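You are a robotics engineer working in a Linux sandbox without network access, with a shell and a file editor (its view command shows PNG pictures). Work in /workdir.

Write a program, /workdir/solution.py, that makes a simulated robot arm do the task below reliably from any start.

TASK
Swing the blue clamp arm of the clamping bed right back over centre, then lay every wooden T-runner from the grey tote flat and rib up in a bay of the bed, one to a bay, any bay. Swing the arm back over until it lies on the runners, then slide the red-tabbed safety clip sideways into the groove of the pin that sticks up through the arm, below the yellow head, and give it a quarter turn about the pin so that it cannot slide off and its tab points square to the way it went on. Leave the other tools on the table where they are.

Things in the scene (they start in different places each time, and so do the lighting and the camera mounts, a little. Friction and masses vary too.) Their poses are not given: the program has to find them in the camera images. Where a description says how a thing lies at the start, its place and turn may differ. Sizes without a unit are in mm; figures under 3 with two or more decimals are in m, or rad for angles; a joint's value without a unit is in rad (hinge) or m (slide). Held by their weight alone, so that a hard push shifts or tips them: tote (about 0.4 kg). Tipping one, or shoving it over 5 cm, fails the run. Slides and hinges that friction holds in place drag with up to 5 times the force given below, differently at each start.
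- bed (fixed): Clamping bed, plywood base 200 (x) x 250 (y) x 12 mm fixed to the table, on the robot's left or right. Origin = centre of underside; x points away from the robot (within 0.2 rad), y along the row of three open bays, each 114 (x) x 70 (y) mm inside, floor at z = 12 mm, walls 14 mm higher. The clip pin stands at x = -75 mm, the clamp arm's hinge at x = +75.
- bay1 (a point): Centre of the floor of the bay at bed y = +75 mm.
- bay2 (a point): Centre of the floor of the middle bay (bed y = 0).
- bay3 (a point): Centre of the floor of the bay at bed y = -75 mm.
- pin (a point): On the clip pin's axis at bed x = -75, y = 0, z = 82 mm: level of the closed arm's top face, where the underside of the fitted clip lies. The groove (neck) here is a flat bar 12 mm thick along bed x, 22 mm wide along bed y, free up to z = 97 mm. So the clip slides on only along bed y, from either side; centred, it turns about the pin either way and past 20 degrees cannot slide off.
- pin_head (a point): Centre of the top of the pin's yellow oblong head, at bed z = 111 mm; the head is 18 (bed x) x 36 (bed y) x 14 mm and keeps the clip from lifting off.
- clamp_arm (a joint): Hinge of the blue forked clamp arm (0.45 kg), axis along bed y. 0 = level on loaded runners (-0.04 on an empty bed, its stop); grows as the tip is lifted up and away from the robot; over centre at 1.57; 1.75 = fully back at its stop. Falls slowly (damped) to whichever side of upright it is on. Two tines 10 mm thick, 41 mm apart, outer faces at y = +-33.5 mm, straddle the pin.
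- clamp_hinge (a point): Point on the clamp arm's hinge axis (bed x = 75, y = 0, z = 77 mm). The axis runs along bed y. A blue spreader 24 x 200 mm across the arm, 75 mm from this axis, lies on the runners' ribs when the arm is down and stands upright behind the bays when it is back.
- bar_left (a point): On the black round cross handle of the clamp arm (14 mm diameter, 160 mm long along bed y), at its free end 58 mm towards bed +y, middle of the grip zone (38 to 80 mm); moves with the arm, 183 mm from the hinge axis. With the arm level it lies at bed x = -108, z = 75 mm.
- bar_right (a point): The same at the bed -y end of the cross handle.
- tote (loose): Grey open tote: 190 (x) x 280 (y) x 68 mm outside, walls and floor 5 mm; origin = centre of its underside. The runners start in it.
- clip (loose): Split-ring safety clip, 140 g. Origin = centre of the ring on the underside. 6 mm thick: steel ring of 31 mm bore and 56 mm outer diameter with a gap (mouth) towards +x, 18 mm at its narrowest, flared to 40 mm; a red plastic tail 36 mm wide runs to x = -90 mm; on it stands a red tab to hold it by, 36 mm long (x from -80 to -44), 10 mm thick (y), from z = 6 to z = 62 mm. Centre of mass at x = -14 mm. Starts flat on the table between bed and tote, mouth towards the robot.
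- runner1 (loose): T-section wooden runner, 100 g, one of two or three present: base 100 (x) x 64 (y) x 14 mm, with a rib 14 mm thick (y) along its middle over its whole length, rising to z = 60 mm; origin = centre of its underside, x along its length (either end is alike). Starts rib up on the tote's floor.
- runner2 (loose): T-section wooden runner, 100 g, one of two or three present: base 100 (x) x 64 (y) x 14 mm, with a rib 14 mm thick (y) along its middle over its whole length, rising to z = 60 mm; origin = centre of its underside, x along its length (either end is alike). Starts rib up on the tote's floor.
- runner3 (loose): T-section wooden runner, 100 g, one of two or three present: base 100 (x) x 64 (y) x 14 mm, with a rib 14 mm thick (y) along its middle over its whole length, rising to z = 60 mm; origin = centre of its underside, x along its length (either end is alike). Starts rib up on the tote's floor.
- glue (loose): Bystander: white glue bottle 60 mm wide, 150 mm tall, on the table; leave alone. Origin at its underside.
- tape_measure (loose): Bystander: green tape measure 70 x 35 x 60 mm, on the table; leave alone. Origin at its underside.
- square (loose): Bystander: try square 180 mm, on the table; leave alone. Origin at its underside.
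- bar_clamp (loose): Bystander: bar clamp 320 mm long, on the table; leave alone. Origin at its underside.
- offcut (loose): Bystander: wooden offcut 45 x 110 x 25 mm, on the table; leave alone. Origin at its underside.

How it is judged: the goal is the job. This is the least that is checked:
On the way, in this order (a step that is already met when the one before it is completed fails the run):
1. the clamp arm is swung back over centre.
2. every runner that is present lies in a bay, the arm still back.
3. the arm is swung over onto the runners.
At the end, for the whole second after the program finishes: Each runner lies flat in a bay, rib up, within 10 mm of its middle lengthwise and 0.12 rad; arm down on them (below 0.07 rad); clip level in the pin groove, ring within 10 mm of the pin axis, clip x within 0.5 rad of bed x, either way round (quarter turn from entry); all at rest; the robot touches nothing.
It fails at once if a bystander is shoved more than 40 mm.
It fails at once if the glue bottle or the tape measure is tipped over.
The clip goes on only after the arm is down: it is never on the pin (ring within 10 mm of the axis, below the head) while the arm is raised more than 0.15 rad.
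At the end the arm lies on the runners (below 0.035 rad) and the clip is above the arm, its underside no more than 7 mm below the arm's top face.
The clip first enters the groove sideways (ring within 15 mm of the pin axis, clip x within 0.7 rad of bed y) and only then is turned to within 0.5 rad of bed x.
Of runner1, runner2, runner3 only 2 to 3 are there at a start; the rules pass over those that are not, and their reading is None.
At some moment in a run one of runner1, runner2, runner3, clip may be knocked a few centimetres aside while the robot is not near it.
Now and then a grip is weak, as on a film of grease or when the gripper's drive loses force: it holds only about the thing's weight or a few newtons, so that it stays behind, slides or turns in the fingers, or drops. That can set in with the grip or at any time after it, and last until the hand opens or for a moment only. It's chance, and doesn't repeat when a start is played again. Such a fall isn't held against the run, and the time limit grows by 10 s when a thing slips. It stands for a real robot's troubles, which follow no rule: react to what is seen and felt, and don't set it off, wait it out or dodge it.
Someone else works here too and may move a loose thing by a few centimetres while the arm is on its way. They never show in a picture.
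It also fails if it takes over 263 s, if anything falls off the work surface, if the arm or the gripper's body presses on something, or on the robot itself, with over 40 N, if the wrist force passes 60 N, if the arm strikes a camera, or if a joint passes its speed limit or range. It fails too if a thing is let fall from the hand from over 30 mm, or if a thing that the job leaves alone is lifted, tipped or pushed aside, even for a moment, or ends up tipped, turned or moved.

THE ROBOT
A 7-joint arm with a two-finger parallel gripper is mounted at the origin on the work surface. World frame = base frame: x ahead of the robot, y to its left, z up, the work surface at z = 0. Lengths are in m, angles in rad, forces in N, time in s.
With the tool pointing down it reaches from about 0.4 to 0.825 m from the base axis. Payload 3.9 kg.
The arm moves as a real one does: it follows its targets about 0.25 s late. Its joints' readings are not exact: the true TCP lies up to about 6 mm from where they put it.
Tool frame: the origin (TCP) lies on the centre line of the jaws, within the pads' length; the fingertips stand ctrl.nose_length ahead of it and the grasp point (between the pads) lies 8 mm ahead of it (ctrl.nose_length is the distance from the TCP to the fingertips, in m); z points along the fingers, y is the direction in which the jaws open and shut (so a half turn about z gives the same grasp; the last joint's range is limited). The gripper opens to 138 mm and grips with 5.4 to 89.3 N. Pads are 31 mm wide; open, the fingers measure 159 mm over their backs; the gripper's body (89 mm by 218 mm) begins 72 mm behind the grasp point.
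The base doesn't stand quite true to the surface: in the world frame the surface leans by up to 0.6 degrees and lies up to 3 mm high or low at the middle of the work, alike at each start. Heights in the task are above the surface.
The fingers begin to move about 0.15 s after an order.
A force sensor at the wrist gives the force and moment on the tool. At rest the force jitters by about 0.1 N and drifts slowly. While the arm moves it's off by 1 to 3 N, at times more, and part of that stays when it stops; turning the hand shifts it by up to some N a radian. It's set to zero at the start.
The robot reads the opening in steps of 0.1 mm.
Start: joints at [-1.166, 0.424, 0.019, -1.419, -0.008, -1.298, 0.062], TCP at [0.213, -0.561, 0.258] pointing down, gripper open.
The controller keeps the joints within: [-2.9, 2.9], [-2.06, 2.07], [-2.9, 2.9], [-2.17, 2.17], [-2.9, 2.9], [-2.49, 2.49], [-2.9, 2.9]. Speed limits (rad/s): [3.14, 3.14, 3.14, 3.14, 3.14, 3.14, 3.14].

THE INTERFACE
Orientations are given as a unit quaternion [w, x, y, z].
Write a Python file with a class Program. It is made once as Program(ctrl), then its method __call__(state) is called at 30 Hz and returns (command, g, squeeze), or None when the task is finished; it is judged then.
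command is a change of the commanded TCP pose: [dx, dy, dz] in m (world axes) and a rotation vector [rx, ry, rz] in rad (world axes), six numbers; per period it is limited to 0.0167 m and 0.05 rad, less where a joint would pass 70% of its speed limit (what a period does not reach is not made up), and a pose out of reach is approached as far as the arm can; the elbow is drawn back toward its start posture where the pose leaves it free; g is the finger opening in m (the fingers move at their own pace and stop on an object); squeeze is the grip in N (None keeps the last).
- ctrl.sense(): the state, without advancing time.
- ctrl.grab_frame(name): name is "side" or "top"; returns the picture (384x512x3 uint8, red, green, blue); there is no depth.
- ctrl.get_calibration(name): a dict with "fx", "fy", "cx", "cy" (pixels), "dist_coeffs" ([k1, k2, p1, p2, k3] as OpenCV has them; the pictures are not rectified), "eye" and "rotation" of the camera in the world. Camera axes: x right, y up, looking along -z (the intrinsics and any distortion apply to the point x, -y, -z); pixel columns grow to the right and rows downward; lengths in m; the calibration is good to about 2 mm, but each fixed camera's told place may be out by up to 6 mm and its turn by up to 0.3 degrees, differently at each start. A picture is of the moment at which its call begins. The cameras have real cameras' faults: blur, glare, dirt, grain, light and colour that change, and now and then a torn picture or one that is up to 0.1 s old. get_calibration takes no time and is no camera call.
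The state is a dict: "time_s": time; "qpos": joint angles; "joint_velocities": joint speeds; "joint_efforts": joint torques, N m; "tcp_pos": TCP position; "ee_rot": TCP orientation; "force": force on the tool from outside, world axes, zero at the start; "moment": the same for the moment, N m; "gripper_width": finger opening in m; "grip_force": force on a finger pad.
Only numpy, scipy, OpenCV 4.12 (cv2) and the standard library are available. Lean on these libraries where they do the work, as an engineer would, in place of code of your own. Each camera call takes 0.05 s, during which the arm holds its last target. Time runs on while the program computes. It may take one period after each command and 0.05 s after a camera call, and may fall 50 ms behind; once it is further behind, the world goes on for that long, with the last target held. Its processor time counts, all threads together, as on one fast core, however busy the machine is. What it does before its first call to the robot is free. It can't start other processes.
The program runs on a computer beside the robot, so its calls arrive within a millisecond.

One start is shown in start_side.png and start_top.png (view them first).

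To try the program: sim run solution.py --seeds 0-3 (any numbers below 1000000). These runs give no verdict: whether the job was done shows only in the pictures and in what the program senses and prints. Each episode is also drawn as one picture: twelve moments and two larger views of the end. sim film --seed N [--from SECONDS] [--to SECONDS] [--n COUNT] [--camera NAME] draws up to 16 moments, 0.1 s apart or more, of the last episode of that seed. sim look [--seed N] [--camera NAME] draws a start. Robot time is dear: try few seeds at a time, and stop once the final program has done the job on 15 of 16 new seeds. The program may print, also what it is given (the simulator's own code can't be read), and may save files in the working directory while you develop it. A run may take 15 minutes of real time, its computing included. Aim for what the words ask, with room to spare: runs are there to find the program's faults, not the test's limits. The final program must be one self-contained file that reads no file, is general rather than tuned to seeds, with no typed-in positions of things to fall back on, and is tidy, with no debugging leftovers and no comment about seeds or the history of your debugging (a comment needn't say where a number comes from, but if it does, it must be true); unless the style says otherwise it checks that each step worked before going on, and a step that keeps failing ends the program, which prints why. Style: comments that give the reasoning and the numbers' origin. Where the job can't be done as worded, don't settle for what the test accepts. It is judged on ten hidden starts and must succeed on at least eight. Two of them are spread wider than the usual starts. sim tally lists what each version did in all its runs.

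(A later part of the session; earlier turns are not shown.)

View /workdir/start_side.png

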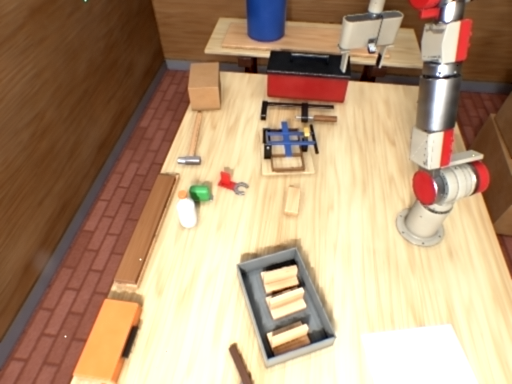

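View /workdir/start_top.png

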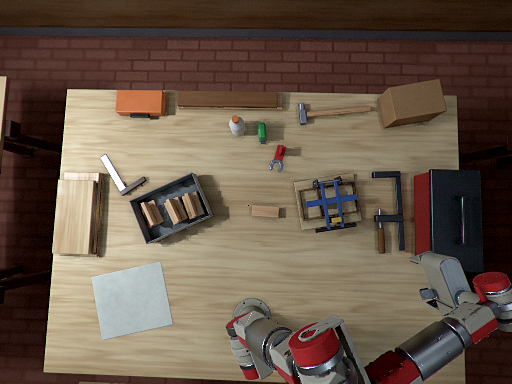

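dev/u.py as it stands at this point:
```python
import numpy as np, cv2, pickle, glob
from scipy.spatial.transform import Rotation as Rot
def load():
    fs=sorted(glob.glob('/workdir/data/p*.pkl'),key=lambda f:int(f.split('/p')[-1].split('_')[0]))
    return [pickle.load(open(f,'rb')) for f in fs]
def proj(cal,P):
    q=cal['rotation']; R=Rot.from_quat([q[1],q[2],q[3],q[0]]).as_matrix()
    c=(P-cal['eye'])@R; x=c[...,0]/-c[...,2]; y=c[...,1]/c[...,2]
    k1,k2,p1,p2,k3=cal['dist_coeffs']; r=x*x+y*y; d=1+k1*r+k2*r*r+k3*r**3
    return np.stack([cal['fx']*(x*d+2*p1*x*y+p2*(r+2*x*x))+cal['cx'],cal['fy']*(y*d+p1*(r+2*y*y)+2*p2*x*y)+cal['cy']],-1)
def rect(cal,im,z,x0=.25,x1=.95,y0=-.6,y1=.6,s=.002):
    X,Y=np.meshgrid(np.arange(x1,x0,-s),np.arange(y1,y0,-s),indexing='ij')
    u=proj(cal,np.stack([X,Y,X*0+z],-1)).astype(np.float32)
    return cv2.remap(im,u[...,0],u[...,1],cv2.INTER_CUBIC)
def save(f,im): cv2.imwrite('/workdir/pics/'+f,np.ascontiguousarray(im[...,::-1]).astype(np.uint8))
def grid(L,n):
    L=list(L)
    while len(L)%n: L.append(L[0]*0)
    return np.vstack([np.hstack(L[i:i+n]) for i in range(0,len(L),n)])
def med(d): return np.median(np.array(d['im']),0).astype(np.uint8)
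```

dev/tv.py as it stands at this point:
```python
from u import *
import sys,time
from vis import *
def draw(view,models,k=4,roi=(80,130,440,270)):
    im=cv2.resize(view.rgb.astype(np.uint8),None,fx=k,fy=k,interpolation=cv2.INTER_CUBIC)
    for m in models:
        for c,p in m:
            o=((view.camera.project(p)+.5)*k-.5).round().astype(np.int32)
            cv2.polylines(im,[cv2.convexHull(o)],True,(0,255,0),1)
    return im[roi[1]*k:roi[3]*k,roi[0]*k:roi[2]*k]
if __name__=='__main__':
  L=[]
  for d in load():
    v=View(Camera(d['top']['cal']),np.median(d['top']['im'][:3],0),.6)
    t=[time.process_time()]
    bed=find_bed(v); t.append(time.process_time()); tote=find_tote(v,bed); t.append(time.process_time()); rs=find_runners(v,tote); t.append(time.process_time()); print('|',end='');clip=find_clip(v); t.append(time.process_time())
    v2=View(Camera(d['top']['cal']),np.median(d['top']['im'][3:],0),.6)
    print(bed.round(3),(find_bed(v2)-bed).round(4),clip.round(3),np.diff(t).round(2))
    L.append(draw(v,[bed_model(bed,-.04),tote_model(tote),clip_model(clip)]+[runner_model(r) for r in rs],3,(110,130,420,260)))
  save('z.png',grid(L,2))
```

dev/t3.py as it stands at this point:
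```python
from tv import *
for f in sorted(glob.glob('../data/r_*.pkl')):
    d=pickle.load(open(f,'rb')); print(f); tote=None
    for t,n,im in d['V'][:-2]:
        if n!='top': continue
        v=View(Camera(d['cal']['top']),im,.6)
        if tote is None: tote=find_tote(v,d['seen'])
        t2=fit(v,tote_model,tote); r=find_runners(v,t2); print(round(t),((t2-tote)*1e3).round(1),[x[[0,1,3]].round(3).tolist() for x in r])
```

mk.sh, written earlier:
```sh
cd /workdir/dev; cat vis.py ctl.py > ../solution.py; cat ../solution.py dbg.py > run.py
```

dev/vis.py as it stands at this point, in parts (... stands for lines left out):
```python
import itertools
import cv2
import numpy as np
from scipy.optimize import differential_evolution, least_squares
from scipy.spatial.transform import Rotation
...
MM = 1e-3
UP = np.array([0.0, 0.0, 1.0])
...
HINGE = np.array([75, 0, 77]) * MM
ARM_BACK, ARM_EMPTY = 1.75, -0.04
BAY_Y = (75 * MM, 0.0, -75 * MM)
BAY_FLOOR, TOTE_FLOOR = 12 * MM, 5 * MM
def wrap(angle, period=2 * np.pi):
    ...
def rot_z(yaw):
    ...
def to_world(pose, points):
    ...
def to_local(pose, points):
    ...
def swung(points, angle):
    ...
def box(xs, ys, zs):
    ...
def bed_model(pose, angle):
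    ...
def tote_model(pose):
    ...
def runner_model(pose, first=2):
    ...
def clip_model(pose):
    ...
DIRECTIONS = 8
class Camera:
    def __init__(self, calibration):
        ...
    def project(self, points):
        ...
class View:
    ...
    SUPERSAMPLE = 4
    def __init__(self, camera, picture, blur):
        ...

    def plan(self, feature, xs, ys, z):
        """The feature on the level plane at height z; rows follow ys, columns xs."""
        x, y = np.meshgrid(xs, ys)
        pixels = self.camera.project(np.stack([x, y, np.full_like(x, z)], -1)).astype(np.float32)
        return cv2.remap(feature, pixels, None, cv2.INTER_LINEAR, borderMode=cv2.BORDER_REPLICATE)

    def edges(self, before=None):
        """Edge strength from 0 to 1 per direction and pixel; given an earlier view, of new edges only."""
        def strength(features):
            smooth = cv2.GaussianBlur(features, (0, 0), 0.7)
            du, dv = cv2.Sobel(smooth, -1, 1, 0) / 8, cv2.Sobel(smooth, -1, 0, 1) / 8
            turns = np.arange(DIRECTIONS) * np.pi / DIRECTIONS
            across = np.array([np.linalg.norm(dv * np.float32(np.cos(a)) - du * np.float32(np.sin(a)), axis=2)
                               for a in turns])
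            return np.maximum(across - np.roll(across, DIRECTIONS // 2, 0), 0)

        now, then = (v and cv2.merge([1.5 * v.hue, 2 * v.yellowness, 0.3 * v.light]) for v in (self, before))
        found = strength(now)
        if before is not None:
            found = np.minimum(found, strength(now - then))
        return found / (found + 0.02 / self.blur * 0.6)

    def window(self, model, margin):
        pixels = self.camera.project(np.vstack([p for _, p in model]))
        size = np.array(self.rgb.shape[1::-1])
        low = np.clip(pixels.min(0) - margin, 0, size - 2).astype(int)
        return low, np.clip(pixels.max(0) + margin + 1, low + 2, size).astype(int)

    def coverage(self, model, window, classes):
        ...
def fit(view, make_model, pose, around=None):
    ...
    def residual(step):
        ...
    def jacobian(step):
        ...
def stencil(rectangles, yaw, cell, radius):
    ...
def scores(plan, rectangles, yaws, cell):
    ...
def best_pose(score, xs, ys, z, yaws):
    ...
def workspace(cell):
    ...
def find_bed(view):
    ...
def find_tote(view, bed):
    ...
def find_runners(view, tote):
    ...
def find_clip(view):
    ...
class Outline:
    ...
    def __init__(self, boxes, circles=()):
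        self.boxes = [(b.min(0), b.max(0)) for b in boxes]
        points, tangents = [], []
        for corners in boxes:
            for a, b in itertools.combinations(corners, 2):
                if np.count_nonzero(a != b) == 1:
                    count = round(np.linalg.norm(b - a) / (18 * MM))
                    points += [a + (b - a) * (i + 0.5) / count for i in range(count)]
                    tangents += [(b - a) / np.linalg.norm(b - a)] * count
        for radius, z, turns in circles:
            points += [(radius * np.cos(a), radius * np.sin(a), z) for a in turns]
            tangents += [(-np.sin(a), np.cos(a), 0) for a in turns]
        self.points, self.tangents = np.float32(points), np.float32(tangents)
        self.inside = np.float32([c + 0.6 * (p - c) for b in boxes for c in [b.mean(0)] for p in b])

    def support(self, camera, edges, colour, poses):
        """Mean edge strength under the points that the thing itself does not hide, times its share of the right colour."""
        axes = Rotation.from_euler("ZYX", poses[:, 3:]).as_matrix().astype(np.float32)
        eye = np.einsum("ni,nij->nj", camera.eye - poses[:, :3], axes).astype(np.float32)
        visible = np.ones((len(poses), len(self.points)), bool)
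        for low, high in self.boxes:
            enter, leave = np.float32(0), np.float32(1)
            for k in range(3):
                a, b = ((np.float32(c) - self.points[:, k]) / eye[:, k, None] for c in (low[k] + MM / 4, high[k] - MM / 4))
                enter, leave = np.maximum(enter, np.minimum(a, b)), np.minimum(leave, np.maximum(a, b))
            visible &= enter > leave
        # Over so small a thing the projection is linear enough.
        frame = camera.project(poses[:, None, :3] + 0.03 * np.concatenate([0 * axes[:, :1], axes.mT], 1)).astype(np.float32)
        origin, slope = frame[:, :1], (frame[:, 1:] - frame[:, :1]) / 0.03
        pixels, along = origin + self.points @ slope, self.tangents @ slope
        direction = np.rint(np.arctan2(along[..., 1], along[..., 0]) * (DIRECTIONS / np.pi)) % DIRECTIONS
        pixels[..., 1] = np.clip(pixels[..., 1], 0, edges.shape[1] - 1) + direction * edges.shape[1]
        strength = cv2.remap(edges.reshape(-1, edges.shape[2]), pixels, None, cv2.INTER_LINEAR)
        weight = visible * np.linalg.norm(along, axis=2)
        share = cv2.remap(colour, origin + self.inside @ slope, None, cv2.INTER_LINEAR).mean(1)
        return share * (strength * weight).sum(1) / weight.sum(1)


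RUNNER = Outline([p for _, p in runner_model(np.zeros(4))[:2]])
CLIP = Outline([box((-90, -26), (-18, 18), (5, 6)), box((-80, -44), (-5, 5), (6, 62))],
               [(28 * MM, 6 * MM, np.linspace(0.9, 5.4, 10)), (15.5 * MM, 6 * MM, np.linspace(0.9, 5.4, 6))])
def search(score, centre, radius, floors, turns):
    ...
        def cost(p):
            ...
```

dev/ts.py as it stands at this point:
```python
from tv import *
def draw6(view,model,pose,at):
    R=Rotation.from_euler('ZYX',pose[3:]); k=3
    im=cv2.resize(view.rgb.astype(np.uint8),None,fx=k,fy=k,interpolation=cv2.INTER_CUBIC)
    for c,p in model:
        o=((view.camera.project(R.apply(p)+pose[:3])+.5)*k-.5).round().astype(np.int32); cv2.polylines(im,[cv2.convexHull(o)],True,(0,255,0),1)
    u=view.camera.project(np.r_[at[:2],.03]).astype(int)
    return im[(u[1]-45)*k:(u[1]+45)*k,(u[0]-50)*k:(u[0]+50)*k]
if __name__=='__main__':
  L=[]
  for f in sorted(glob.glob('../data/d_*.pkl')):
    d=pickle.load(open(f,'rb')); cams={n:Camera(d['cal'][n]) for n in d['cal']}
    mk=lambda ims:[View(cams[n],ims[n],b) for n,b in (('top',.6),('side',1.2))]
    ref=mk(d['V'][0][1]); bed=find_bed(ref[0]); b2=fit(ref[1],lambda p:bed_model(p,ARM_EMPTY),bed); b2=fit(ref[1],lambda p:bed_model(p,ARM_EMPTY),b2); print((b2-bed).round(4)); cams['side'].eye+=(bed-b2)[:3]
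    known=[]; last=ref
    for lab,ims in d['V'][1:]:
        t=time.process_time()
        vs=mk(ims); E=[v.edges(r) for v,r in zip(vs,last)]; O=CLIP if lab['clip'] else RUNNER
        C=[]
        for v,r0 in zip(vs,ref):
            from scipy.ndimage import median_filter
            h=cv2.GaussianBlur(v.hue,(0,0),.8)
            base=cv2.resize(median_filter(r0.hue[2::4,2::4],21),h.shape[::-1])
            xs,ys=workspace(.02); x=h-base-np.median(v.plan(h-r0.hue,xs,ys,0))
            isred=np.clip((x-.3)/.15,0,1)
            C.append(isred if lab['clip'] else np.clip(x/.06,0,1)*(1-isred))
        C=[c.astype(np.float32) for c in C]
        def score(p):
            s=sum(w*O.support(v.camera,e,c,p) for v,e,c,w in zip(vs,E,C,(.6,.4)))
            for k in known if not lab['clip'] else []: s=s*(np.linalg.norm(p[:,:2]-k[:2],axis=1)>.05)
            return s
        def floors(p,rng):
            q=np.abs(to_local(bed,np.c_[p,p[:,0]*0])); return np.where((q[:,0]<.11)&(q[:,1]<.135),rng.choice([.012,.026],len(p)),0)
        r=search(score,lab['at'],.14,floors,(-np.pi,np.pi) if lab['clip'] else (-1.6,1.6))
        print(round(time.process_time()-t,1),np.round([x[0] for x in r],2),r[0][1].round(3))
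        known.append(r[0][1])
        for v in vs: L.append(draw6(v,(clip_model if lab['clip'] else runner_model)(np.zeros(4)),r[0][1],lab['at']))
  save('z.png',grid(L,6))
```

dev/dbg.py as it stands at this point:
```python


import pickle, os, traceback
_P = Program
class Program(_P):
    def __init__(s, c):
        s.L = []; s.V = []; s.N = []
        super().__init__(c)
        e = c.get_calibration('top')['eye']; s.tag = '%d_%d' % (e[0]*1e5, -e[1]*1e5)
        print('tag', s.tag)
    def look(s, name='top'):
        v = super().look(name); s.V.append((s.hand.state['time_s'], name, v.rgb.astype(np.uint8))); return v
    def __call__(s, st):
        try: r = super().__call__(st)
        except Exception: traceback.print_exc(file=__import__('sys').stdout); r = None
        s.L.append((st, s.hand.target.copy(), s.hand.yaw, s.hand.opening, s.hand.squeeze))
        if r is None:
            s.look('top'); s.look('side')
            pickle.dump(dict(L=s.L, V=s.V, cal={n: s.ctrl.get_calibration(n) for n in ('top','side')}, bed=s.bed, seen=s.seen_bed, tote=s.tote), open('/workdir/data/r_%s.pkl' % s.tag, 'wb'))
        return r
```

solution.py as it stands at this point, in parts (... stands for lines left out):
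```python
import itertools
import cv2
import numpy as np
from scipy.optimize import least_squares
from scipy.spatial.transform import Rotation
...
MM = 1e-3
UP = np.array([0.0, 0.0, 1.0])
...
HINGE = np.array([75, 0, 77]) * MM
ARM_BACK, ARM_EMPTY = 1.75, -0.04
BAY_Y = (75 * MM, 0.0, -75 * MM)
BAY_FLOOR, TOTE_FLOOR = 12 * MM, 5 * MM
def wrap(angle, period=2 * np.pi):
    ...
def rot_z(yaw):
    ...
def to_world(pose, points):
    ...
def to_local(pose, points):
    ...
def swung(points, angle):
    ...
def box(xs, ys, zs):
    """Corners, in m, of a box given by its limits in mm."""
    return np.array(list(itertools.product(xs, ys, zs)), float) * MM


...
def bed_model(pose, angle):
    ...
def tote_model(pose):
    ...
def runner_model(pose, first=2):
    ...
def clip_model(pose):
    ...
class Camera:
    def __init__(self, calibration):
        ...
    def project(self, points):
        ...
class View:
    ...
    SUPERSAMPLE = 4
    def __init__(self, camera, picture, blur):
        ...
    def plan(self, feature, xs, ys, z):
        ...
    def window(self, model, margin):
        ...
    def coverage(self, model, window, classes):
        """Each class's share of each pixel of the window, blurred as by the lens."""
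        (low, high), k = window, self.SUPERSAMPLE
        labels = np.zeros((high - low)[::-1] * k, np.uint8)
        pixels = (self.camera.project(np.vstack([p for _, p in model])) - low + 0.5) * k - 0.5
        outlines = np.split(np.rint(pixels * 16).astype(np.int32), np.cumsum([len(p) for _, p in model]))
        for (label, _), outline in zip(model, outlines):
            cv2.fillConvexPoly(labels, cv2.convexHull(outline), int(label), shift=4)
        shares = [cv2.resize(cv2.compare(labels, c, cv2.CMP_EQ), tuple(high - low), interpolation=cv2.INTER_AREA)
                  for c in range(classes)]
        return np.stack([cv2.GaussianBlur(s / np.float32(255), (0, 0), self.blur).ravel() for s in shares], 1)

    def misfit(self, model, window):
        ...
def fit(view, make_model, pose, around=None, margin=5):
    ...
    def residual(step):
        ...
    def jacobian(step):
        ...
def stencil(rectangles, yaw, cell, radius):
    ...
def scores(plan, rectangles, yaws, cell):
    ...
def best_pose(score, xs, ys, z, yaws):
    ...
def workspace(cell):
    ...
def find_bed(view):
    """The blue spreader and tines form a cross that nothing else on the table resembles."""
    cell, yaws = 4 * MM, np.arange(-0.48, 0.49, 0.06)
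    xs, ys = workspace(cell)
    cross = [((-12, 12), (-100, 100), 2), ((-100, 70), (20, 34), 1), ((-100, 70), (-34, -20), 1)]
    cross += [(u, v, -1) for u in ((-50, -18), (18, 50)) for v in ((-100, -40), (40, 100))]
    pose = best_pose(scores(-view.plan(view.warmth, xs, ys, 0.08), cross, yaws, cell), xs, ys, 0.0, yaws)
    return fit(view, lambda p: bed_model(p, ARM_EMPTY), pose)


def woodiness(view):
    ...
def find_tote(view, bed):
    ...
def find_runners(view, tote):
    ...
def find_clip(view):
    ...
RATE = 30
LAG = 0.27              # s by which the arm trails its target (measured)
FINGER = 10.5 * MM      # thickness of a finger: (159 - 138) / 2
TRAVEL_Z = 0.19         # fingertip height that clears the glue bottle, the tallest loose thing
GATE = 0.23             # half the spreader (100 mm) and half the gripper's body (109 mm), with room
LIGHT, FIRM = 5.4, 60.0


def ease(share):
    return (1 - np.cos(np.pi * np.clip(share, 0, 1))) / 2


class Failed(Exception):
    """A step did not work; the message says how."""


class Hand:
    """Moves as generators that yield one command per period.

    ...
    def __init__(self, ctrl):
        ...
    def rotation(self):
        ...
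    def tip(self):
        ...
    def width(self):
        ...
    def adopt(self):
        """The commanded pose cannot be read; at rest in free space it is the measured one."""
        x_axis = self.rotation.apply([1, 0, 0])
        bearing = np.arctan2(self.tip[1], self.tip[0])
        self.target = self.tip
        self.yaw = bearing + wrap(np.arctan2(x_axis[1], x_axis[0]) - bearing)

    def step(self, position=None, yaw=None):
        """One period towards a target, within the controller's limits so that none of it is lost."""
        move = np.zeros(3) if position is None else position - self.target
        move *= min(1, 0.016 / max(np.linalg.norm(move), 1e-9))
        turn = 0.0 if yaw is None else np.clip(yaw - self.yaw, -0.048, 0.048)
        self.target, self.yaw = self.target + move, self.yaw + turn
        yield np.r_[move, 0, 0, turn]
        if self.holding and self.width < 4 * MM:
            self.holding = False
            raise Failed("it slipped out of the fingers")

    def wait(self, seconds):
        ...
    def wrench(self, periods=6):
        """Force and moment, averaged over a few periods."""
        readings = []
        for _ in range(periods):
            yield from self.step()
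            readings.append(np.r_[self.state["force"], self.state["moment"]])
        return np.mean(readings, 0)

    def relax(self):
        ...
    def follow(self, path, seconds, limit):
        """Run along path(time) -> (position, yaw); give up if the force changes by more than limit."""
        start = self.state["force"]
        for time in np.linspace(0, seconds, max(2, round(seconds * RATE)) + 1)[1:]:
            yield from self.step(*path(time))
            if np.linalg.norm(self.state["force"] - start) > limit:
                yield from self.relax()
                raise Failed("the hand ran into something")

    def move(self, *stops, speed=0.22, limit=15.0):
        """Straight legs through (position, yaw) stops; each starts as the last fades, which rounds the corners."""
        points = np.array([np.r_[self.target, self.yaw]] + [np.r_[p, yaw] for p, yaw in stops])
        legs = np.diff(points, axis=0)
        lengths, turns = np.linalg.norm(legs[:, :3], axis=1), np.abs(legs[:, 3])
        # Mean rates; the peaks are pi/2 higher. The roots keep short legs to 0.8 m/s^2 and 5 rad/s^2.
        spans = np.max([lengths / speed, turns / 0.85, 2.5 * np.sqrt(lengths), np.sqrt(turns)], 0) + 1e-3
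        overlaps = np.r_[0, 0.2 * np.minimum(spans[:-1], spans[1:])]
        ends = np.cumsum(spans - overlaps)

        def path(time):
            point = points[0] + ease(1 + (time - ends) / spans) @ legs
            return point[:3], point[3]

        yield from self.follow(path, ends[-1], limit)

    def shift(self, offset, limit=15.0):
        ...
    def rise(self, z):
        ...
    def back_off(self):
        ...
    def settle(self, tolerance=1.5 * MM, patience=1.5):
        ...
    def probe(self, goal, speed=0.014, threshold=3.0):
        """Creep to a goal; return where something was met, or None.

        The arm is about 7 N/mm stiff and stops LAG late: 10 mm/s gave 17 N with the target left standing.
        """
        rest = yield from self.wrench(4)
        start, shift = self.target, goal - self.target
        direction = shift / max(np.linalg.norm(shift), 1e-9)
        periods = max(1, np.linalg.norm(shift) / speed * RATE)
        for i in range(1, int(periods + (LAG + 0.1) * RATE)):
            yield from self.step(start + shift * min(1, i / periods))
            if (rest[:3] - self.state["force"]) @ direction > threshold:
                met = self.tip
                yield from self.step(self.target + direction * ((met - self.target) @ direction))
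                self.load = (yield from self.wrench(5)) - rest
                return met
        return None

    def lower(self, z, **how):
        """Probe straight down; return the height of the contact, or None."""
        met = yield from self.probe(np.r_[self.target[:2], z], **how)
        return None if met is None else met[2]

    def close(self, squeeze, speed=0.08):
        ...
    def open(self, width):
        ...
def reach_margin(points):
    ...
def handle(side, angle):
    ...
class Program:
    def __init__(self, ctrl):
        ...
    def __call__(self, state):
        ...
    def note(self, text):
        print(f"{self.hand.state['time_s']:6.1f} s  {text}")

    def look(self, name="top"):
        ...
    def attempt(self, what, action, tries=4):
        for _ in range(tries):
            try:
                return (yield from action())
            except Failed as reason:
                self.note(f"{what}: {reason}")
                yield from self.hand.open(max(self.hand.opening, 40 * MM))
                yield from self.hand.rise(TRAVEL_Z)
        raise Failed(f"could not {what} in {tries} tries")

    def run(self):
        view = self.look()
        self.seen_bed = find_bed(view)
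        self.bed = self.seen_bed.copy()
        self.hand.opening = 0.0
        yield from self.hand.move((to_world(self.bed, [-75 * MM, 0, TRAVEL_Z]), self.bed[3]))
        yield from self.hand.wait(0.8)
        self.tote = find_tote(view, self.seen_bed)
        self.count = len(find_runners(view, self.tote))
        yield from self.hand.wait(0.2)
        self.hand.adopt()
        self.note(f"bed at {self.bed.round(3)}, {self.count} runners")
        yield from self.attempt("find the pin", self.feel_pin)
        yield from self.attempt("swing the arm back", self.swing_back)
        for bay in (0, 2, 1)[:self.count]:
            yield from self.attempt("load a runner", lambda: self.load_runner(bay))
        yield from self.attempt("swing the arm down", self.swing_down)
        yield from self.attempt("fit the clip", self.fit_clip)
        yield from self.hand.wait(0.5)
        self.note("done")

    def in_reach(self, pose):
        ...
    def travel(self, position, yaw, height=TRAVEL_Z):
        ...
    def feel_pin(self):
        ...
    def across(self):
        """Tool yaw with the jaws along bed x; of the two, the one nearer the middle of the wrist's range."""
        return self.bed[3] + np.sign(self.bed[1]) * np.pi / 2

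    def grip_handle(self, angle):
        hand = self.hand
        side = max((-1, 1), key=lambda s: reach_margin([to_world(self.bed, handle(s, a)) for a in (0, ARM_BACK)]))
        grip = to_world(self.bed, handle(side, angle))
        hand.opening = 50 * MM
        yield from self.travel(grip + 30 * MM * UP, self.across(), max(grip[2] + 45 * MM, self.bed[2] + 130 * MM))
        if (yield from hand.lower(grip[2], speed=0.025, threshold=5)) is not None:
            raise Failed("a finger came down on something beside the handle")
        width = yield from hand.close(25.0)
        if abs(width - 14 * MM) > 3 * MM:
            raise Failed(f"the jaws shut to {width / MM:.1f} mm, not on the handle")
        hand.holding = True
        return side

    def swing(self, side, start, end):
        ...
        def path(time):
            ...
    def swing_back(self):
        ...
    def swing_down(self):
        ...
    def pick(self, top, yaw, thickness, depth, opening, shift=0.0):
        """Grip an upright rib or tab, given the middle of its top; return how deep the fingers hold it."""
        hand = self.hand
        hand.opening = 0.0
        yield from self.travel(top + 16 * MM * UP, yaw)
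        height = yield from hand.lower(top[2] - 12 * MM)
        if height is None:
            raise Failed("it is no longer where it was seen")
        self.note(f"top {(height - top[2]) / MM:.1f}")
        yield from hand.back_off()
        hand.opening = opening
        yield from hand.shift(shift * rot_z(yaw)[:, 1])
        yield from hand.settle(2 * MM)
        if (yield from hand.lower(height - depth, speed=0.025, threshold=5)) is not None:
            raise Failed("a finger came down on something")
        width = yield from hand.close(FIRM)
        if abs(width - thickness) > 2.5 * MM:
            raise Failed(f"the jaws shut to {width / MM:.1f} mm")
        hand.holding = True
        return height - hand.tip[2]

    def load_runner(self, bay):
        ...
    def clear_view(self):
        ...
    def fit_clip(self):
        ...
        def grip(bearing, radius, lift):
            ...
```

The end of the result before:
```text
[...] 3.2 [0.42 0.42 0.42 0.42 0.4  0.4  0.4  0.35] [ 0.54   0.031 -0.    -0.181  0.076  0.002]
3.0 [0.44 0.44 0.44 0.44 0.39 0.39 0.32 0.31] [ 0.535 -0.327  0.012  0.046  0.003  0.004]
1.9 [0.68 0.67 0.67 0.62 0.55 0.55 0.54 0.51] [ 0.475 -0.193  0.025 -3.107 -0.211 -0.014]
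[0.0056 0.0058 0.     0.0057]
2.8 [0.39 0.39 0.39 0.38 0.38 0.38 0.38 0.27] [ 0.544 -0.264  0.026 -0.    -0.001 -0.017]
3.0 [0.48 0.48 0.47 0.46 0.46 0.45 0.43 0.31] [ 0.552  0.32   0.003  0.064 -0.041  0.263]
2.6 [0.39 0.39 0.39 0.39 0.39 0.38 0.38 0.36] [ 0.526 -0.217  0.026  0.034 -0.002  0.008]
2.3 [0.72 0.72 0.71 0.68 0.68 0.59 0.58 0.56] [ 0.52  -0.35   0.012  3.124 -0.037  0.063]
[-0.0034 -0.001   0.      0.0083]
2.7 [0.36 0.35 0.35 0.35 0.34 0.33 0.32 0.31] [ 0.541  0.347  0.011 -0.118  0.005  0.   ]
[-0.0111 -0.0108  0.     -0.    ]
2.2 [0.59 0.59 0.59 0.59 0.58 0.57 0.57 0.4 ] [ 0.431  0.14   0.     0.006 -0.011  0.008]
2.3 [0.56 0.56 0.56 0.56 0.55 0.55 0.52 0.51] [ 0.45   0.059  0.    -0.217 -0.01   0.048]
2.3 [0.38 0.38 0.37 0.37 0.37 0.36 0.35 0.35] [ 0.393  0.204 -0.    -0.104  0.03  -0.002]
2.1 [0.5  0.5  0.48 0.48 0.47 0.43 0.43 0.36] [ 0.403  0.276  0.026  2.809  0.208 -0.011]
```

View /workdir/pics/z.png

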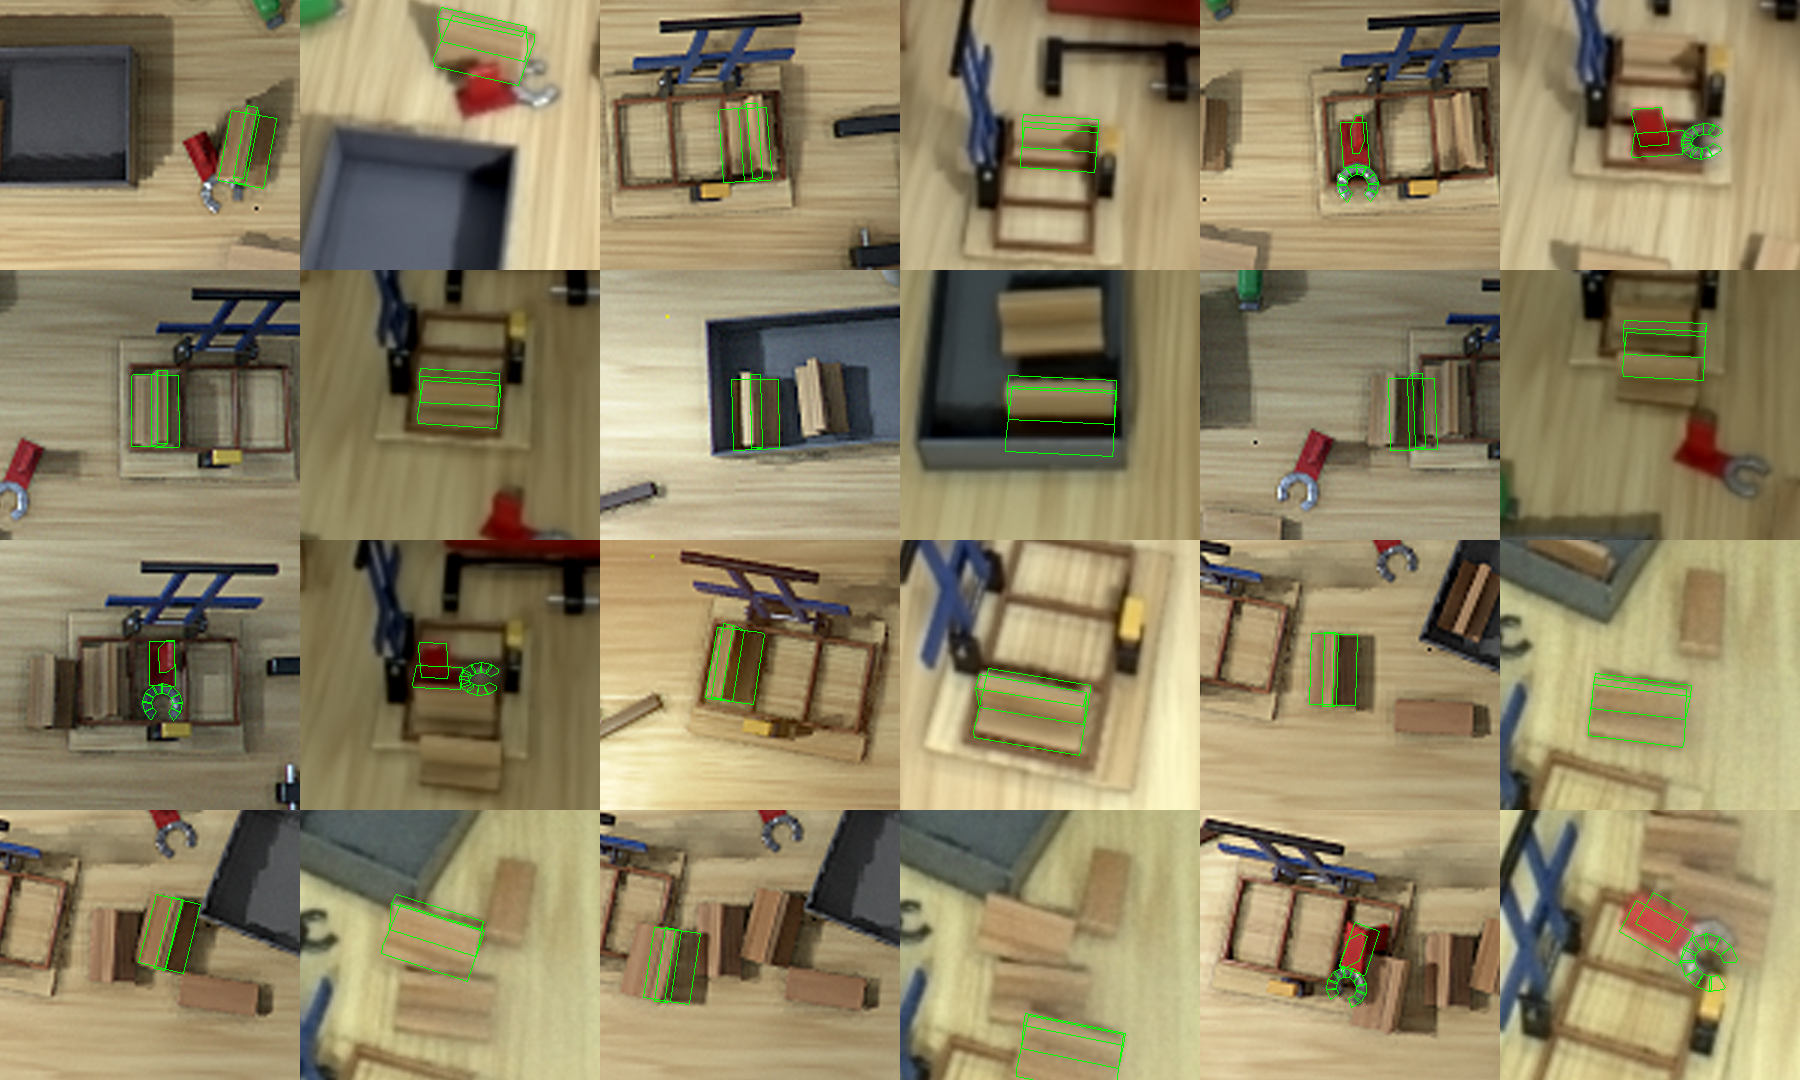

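```bash
cd /workdir/dev; python3 - <<'E'
s=open('vis.py').read()
def rep(a,b):
    global s
    assert s.count(a)==1,(a,s.count(a)); s=s.replace(a,b)
a=s.index('    def edges('); b=s.index('    def window(')
s=s[:a]+'''    def edges(self, earlier=()):
        """Edge strength, 0 to 1, per direction and pixel; edges that an earlier view also shows are left out."""
        def strength(features):
            smooth = cv2.GaussianBlur(features, (0, 0), 0.7)
            du, dv = cv2.Sobel(smooth, -1, 1, 0) / 8, cv2.Sobel(smooth, -1, 0, 1) / 8
            uu, uv, vv = (cv2.transform(p, np.ones((1, 3))) for p in (du * du, du * dv, dv * dv))
            turns = np.float32(np.arange(DIRECTIONS) * np.pi / DIRECTIONS)[:, None, None]
            across = np.sqrt(np.abs(vv * np.cos(turns) ** 2 - uv * np.sin(2 * turns) + uu * np.sin(turns) ** 2))
            return np.maximum(across - np.roll(across, DIRECTIONS // 2, 0), 0)

        now, *then = (cv2.merge([1.5 * v.hue, 2 * v.yellowness, 0.3 * v.light]) for v in (self, *earlier))
        found = np.min([strength(now - old) for old in (0, *then)], 0)
        return found / (found + 0.012 / self.blur)

    def hue_over(self, other):
        """How much redder each pixel is than in another view, less the drift of the white balance."""
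        change = cv2.GaussianBlur(self.hue - other.hue, (0, 0), 0.8)
        return change - np.median(self.plan(change, *workspace(0.02), 0.0))

'''+s[b:]
rep("0.6 * (p - c) for b in boxes for c in [b.mean(0)] for p in b])","0.75 * (p - c) for b in boxes for c in [b.mean(0)] for p in b])\n        low, high = np.array(self.boxes[0]) + np.outer([-1, 1], [14, 14, 0]) * MM\n        self.around = np.float32([(x, y, high[2]) for x in np.linspace(low[0], high[0], 5)\n                                  for y in np.linspace(low[1], high[1], 3) if x in (low[0], high[0]) or y])")
rep('''        share = cv2.remap(colour, origin + self.inside @ slope, None, cv2.INTER_LINEAR).mean(1)
        return share *''','''        inside, around = (cv2.remap(colour, origin + p @ slope, None, cv2.INTER_LINEAR).mean(1) for p in (self.inside, self.around))
        return np.maximum(inside - around, 0) *''')
open('vis.py','w').write(s)
s=open('ts.py').read()
s=s.replace("v.edges(r) for v,r in zip(vs,last)","v.edges([r0,r]) for v,r0,r in zip(vs,ref,last)").replace("for v,r0 in zip(vs,ref):","for v,r0,r1 in zip(vs,ref,last):")
s=s.replace("np.clip(x/.06,0,1)*(1-isred)","np.clip(np.min([x,abs(v.hue_over(r0)),abs(v.hue_over(r1))],0)/.06,0,1)*(1-isred)").replace("known.append(r[0][1])","last=vs")
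open('ts.py','w').write(s)
E
OMP_NUM_THREADS=1 python3 ts.py
```

View /workdir/pics/z.png

```text
[0.0025 0.0009 0.     0.0042]
4.1 [0.38 0.38 0.38 0.38 0.38 0.37 0.36 0.35] [ 0.54   0.032 -0.    -0.169  0.061 -0.001]
3.0 [0.17 0.17 0.17 0.17 0.17 0.17 0.17 0.16] [ 0.536 -0.34   0.012  0.045  0.001 -0.065]
5.0 [0.61 0.58 0.58 0.48 0.48 0.46 0.46 0.43] [ 0.475 -0.193  0.025 -3.102 -0.219 -0.032]
[0.0056 0.0058 0.     0.0057]
6.8 [0.21 0.2  0.2  0.19 0.18 0.17 0.15 0.15] [ 0.546 -0.266  0.026  0.027 -0.009 -0.057]
6.0 [0.25 0.25 0.25 0.25 0.24 0.24 0.24 0.24] [ 0.55   0.315  0.001  0.02  -0.083 -0.054]
4.5 [0.21 0.21 0.21 0.2  0.19 0.19 0.17 0.14] [ 0.533 -0.199  0.     0.074  0.003 -0.017]
7.5 [0.59 0.59 0.58 0.58 0.5  0.49 0.47 0.46] [ 0.519 -0.348  0.013 -3.146 -0.036  0.028]
[-0.0034 -0.001   0.      0.0083]
8.9 [0.24 0.24 0.24 0.24 0.19 0.18 0.18 0.15] [ 0.541  0.348  0.012 -0.127  0.     0.032]
[-0.0111 -0.0108  0.     -0.    ]
8.0 [0.47 0.47 0.47 0.46 0.46 0.43 0.43 0.23] [ 0.431  0.14  -0.    -0.002 -0.01   0.003]
7.8 [0.43 0.43 0.43 0.43 0.42 0.42 0.38 0.38] [ 0.451  0.06   0.    -0.236 -0.027  0.042]
6.8 [0.23 0.22 0.21 0.21 0.21 0.21 0.19 0.17] [ 0.394  0.23   0.026 -0.18   0.083  0.015]
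4.9 [0.41 0.39 0.37 0.35 0.34 0.34 0.3  0.26] [ 0.403  0.271  0.038  2.912  0.183 -0.005]
```

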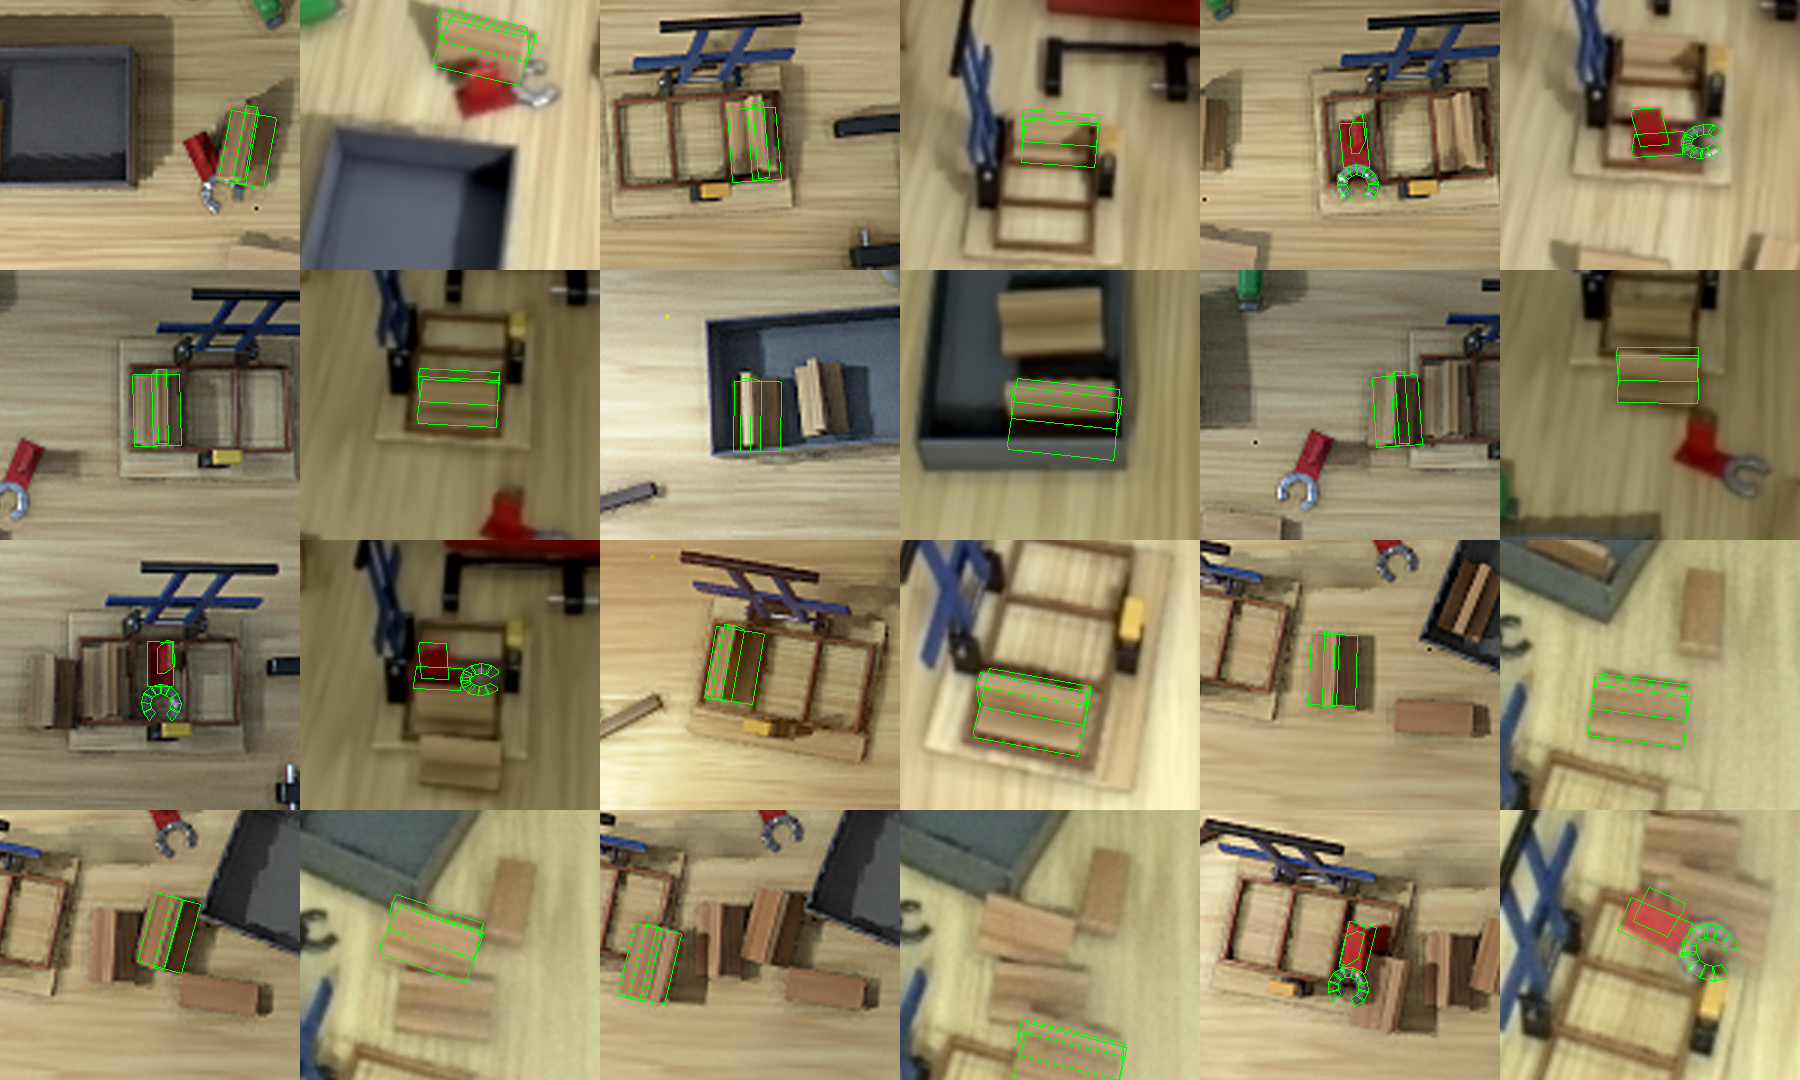

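```bash
cd /workdir; cat > solution.py <<'E'
"""Load the T-runners into the clamping bed, close its arm and lock it with the safety clip.

The top camera finds things by matching drawn models to the picture. Camera and
joint errors add up to over a centimetre and a bay leaves 3 mm, so the bed is
then located by touch, on the pin's head, and every grasp and placement is felt
for and checked. What falls from the hand is looked for with both cameras.
"""
import itertools
from dataclasses import dataclass

import cv2
import numpy as np
from scipy.ndimage import median_filter
from scipy.optimize import differential_evolution, least_squares
from scipy.spatial.transform import Rotation

cv2.setNumThreads(1)
MM = 1e-3
UP = np.array([0.0, 0.0, 1.0])

# ------------------------------------------------------------------ geometry
# Sizes are those of the task description unless a comment says otherwise.
# A pose is (x, y, z, yaw); that of a fallen thing has pitch and roll as well.
HINGE = np.array([75, 0, 77]) * MM
PIN = np.array([-75, 0, 82]) * MM           # where the fitted clip's underside lies
PIN_HEAD = np.array([-75, 0, 111]) * MM
ARM_BACK, ARM_EMPTY = 1.75, -0.04
BAYS = np.array([[0, 75, 12], [0, 0, 12], [0, -75, 12]]) * MM
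TOTE_INSIDE, TOTE_FLOOR = np.array([90, 135]) * MM, 5 * MM


@dataclass
class Part:
    """A thing that is held by an upright plate: the runner's rib or the clip's tab."""
    top: np.ndarray     # middle of the plate's top edge
    thickness: float
    half_width: float   # of the foot that the plate stands on


RUNNER = Part(np.array([0, 0, 60]) * MM, 14 * MM, 32 * MM)
CLIP = Part(np.array([-62, 0, 62]) * MM, 10 * MM, 18 * MM)


def wrap(angle, period=2 * np.pi):
    return (angle + period / 2) % period - period / 2


def rot_z(yaw):
    c, s = np.cos(yaw), np.sin(yaw)
    return np.array([[c, -s, 0], [s, c, 0], [0, 0, 1]])


def to_world(pose, points):
    axes = rot_z(pose[3]) if len(pose) == 4 else Rotation.from_euler("ZYX", pose[3:]).as_matrix()
    return np.asarray(points) @ axes.T + pose[:3]


def to_local(pose, points):
    return (np.asarray(points) - pose[:3]) @ rot_z(pose[3])


def within(pose, points, half_size):
    """Whether points lie over a rectangle centred on a pose."""
    return (np.abs(to_local(pose, points)[..., :2]) < half_size).all(-1)


def swung(points, angle):
    """Points of the level clamp arm (bed frame) once it is raised by an angle."""
    c, s = np.cos(angle), np.sin(angle)
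    return (points - HINGE) @ np.array([[c, 0, -s], [0, 1, 0], [s, 0, c]]) + HINGE


def box(xs, ys, zs):
    """Corners, in m, of a box given by its limits in mm."""
    return np.array(list(itertools.product(xs, ys, zs)), float) * MM


# A model is a list of (colour class, corners of a convex solid), drawn in
# order; class 0 is the background.
def bed_model(pose):
    """The empty bed, arm down. Brackets, post and the tines' ends are estimated from the pictures."""
    wall, dark, blue, yellow = 1, 2, 3, 4
    parts = [(wall, box((x - 2.5, x + 2.5), (-115, 115), (12, 26))) for x in (-59.5, 59.5)]
    parts += [(wall, box((-62, 62), (y - 2.5, y + 2.5), (12, 26))) for y in (-112.5, -37.5, 37.5, 112.5)]
    parts += [(dark, box((63, 89), (y - 3, y + 3), (12, 89))) for y in (-45, 45)]
    parts.append((dark, box((-84, -66), (-14, 14), (12, 90))))
    arm = [(dark, box((-114, -102), (-80, 80), (69, 81))), (blue, box((-12, 12), (-100, 100), (72, 80)))]
    arm += [(blue, box((-104, 72), (y - 6.5, y + 6.5), (72, 82))) for y in (-27, 27)]
    parts += [(c, swung(p, ARM_EMPTY)) for c, p in arm]
    parts.append((yellow, box((-84, -66), (-18, 18), (97, 111))))
    return [(c, to_world(pose, p)) for c, p in parts]


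def tote_model(pose):
    return [(1, to_world(pose, box((-95, 95), (-140, 140), (0, 68))))]


RUNNER_BASE, RUNNER_RIB = box((-50, 50), (-32, 32), (0, 14)), box((-50, 50), (-7, 7), (14, 60))
CLIP_TAIL, CLIP_TAB = box((-90, -26), (-18, 18), (0, 6)), box((-80, -44), (-5, 5), (6, 62))


def runner_model(pose, first=2):
    """The base, the rib's flanks and the rib's top get a class each: the light shades them differently."""
    parts = (RUNNER_BASE, RUNNER_RIB, box((-50, 50), (-7, 7), (60,)))
    return [(first + i, to_world(pose, p)) for i, p in enumerate(parts)]


def clip_model(pose):
    red, steel = 1, 2
    parts = [(red, CLIP_TAIL)]
    for span in itertools.pairwise(np.linspace(0.6, 2 * np.pi - 0.6, 11)):
        arc = [(r * np.cos(a), r * np.sin(a), z) for r in (15.5, 28) for a in span for z in (0, 6)]
        parts.append((steel, np.array(arc) * MM))
    parts.append((red, CLIP_TAB))
    return [(c, to_world(pose, p)) for c, p in parts]


# ------------------------------------------------------------------ vision
DIRECTIONS = 8      # bins of edge direction
SUPERSAMPLE = 4     # models are drawn at this many samples a pixel, each way


def workspace(cell):
    """A grid over the part of the table that the hand can get to."""
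    return np.arange(0.2, 0.88, cell), np.arange(-0.62, 0.62, cell)


class Camera:
    def __init__(self, calibration, blur):
        c = calibration
        self.eye = np.array(c["eye"], float)
        self.axes = Rotation.from_quat(c["rotation"], scalar_first=True).as_matrix() * [1, -1, -1]
        self.focal, self.centre = np.array([c["fx"], c["fy"]]), np.array([c["cx"], c["cy"]])
        self.distortion = c["dist_coeffs"]
        self.blur = blur

    def project(self, points):
        """As cv2.projectPoints, without the Jacobian that it would compute for every point of a grid."""
        q = (points - self.eye) @ self.axes
        x, y = q[..., 0] / q[..., 2], q[..., 1] / q[..., 2]
        k1, k2, p1, p2, k3 = self.distortion
        r2 = x * x + y * y
        radial = 1 + r2 * (k1 + r2 * (k2 + r2 * k3))
        u = x * radial + 2 * p1 * x * y + p2 * (r2 + 2 * x * x)
        v = y * radial + 2 * p2 * x * y + p1 * (r2 + 2 * y * y)
        return np.stack([u, v], -1) * self.focal + self.centre


class View:
    """One picture and the colour features drawn from it."""

    def __init__(self, camera, picture):
        self.camera = camera
        r, g, b = cv2.split(picture.astype(np.float32))
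        # Ratios are little changed by shadow; the added levels keep the grain of dark places from passing for colour.
        total = r + g + b + 120
        self.redness, self.yellowness = (r - g) / total, (g - b) / total
        self.warmth = self.redness + self.yellowness
        self.light = np.log(total)
        self.hue = np.log((r + 8) / (g + 8))

    def sample(self, feature, points):
        """A feature's values at a two-dimensional array of world points."""
        pixels = self.camera.project(points).astype(np.float32)
        return cv2.remap(feature, pixels, None, cv2.INTER_LINEAR, borderMode=cv2.BORDER_REPLICATE)

    def plan(self, feature, xs, ys, z):
        """A feature on the level plane at height z; rows follow ys, columns xs."""
        return self.sample(feature, level_grid(xs, ys, z))

    def hue_over(self, other):
        """How much redder each pixel is than in another hue image, less the drift of the white balance."""
        change = cv2.GaussianBlur(self.hue - other, (0, 0), 0.8)
        return change - np.median(self.plan(change, *workspace(0.02), 0.0))

    def edges(self, earlier=()):
        """Edge strength, 0 to 1, per direction and pixel; edges that an earlier view also shows are left out."""
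        def strength(features):
            smooth = cv2.GaussianBlur(features, (0, 0), 0.7)
            du, dv = cv2.Sobel(smooth, -1, 1, 0) / 8, cv2.Sobel(smooth, -1, 0, 1) / 8
            uu, uv, vv = (cv2.transform(p, np.ones((1, 3))) for p in (du * du, du * dv, dv * dv))
            turns = np.float32(np.arange(DIRECTIONS) * np.pi / DIRECTIONS)[:, None, None]
            across = np.sqrt(np.abs(vv * np.cos(turns) ** 2 - uv * np.sin(2 * turns) + uu * np.sin(turns) ** 2))
            return np.maximum(across - np.roll(across, DIRECTIONS // 2, 0), 0)

        now, *then = (cv2.merge([1.5 * v.hue, 2 * v.yellowness, 0.3 * v.light]) for v in (self, *earlier))
        found = np.min([strength(now - old) for old in (0, *then)], 0)
        return found / (found + 0.012 / self.camera.blur)

    def window(self, model, margin=5):
        pixels = self.camera.project(np.vstack([p for _, p in model]))
        size = np.array(self.hue.shape[::-1])
        low = np.clip(pixels.min(0) - margin, 0, size - 2).astype(int)
        return low, np.clip(pixels.max(0) + margin + 1, low + 2, size).astype(int)

    def coverage(self, model, window, classes):
        """Each class's share of each pixel of the window, blurred as by the lens."""
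        low, high = window
        labels = np.zeros((high - low)[::-1] * SUPERSAMPLE, np.uint8)
        pixels = (self.camera.project(np.vstack([p for _, p in model])) - low + 0.5) * SUPERSAMPLE - 0.5
        outlines = np.split(np.rint(pixels * 16).astype(np.int32), np.cumsum([len(p) for _, p in model]))
        for (label, _), outline in zip(model, outlines):
            cv2.fillConvexPoly(labels, cv2.convexHull(outline), label, shift=4)
        shares = [cv2.resize(cv2.compare(labels, c, cv2.CMP_EQ), tuple(high - low), interpolation=cv2.INTER_AREA)
                  for c in range(classes)]
        return np.stack([cv2.GaussianBlur(s / np.float32(255), (0, 0), self.camera.blur).ravel() for s in shares], 1)


def level_grid(xs, ys, z):
    x, y = np.meshgrid(xs, ys)
    return np.stack([x, y, np.full_like(x, z)], -1)


def fit(view, make_model, pose, around=None):
    """Refine x, y and yaw until the drawn model, with the best colour for each class, matches the picture."""
    model = make_model(pose)
    window = (u0, v0), (u1, v1) = view.window(around or model)
    classes = max(c for c, _ in model) + 1
    # Only pixels near an outline count, so shadows and clutter further off have no say.
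    mixed = view.coverage(model, window, classes).max(1).reshape(v1 - v0, u1 - u0) < 0.9
    near = cv2.dilate(mixed.astype(np.uint8), np.ones((7, 7))).ravel() > 0
    seen = cv2.merge([view.redness, 2 * view.yellowness, 0.1 * view.light])[v0:v1, u0:u1].reshape(-1, 3)[near]
    units = np.array([[MM, 0, 0, 0], [0, MM, 0, 0], [0, 0, 0, 0.015]])

    def residual(step):
        shares = view.coverage(make_model(pose + step @ units), window, classes)[near]
        colours = np.linalg.solve(shares.T @ shares + 1e-3 * np.eye(classes), shares.T @ seen)
        return (seen - shares @ colours).ravel()

    def jacobian(step):
        # Wide central differences, because the drawing changes in quarter-pixel steps.
        return np.stack([(residual(step + d) - residual(step - d)) / 2 for d in np.eye(3)], 1)

    result = least_squares(residual, np.zeros(3), jacobian, bounds=(-20, 20), x_scale=4.0,
                           loss="soft_l1", f_scale=0.05, max_nfev=10, ftol=1e-4, xtol=1e-2)
    return pose + result.x @ units


def scores(plan, rectangles, yaws, cell):
    """For every yaw and place, the sum of weight * mean over rectangles (x limits, y limits in mm, weight)."""
    n = int(max(np.hypot(np.abs(u).max(), np.abs(v).max()) for u, v, _ in rectangles) * MM / cell) + 1
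    x, y = np.meshgrid(*[np.arange(-n, n + 1) * cell / MM] * 2)
    layers = []
    for yaw in yaws:
        u, v = x * np.cos(yaw) + y * np.sin(yaw), y * np.cos(yaw) - x * np.sin(yaw)
        kernel = np.zeros(x.shape, np.float32)
        for (u0, u1), (v0, v1), weight in rectangles:
            depth = np.minimum(np.minimum(u - u0, u1 - u), np.minimum(v - v0, v1 - v))
            inside = np.clip(depth / (cell / MM) + 0.5, 0, 1)
            kernel += weight * inside / inside.sum()
        layers.append(cv2.filter2D(plan, -1, kernel))
    return np.array(layers)


def poses_at(indices, xs, ys, z, yaws):
    """The poses that flat indices into an array of scores stand for."""
    k, j, i = np.unravel_index(indices, (len(yaws), len(ys), len(xs)))
    return np.stack([xs[i], ys[j], np.full(np.shape(i), z), yaws[k]], -1)


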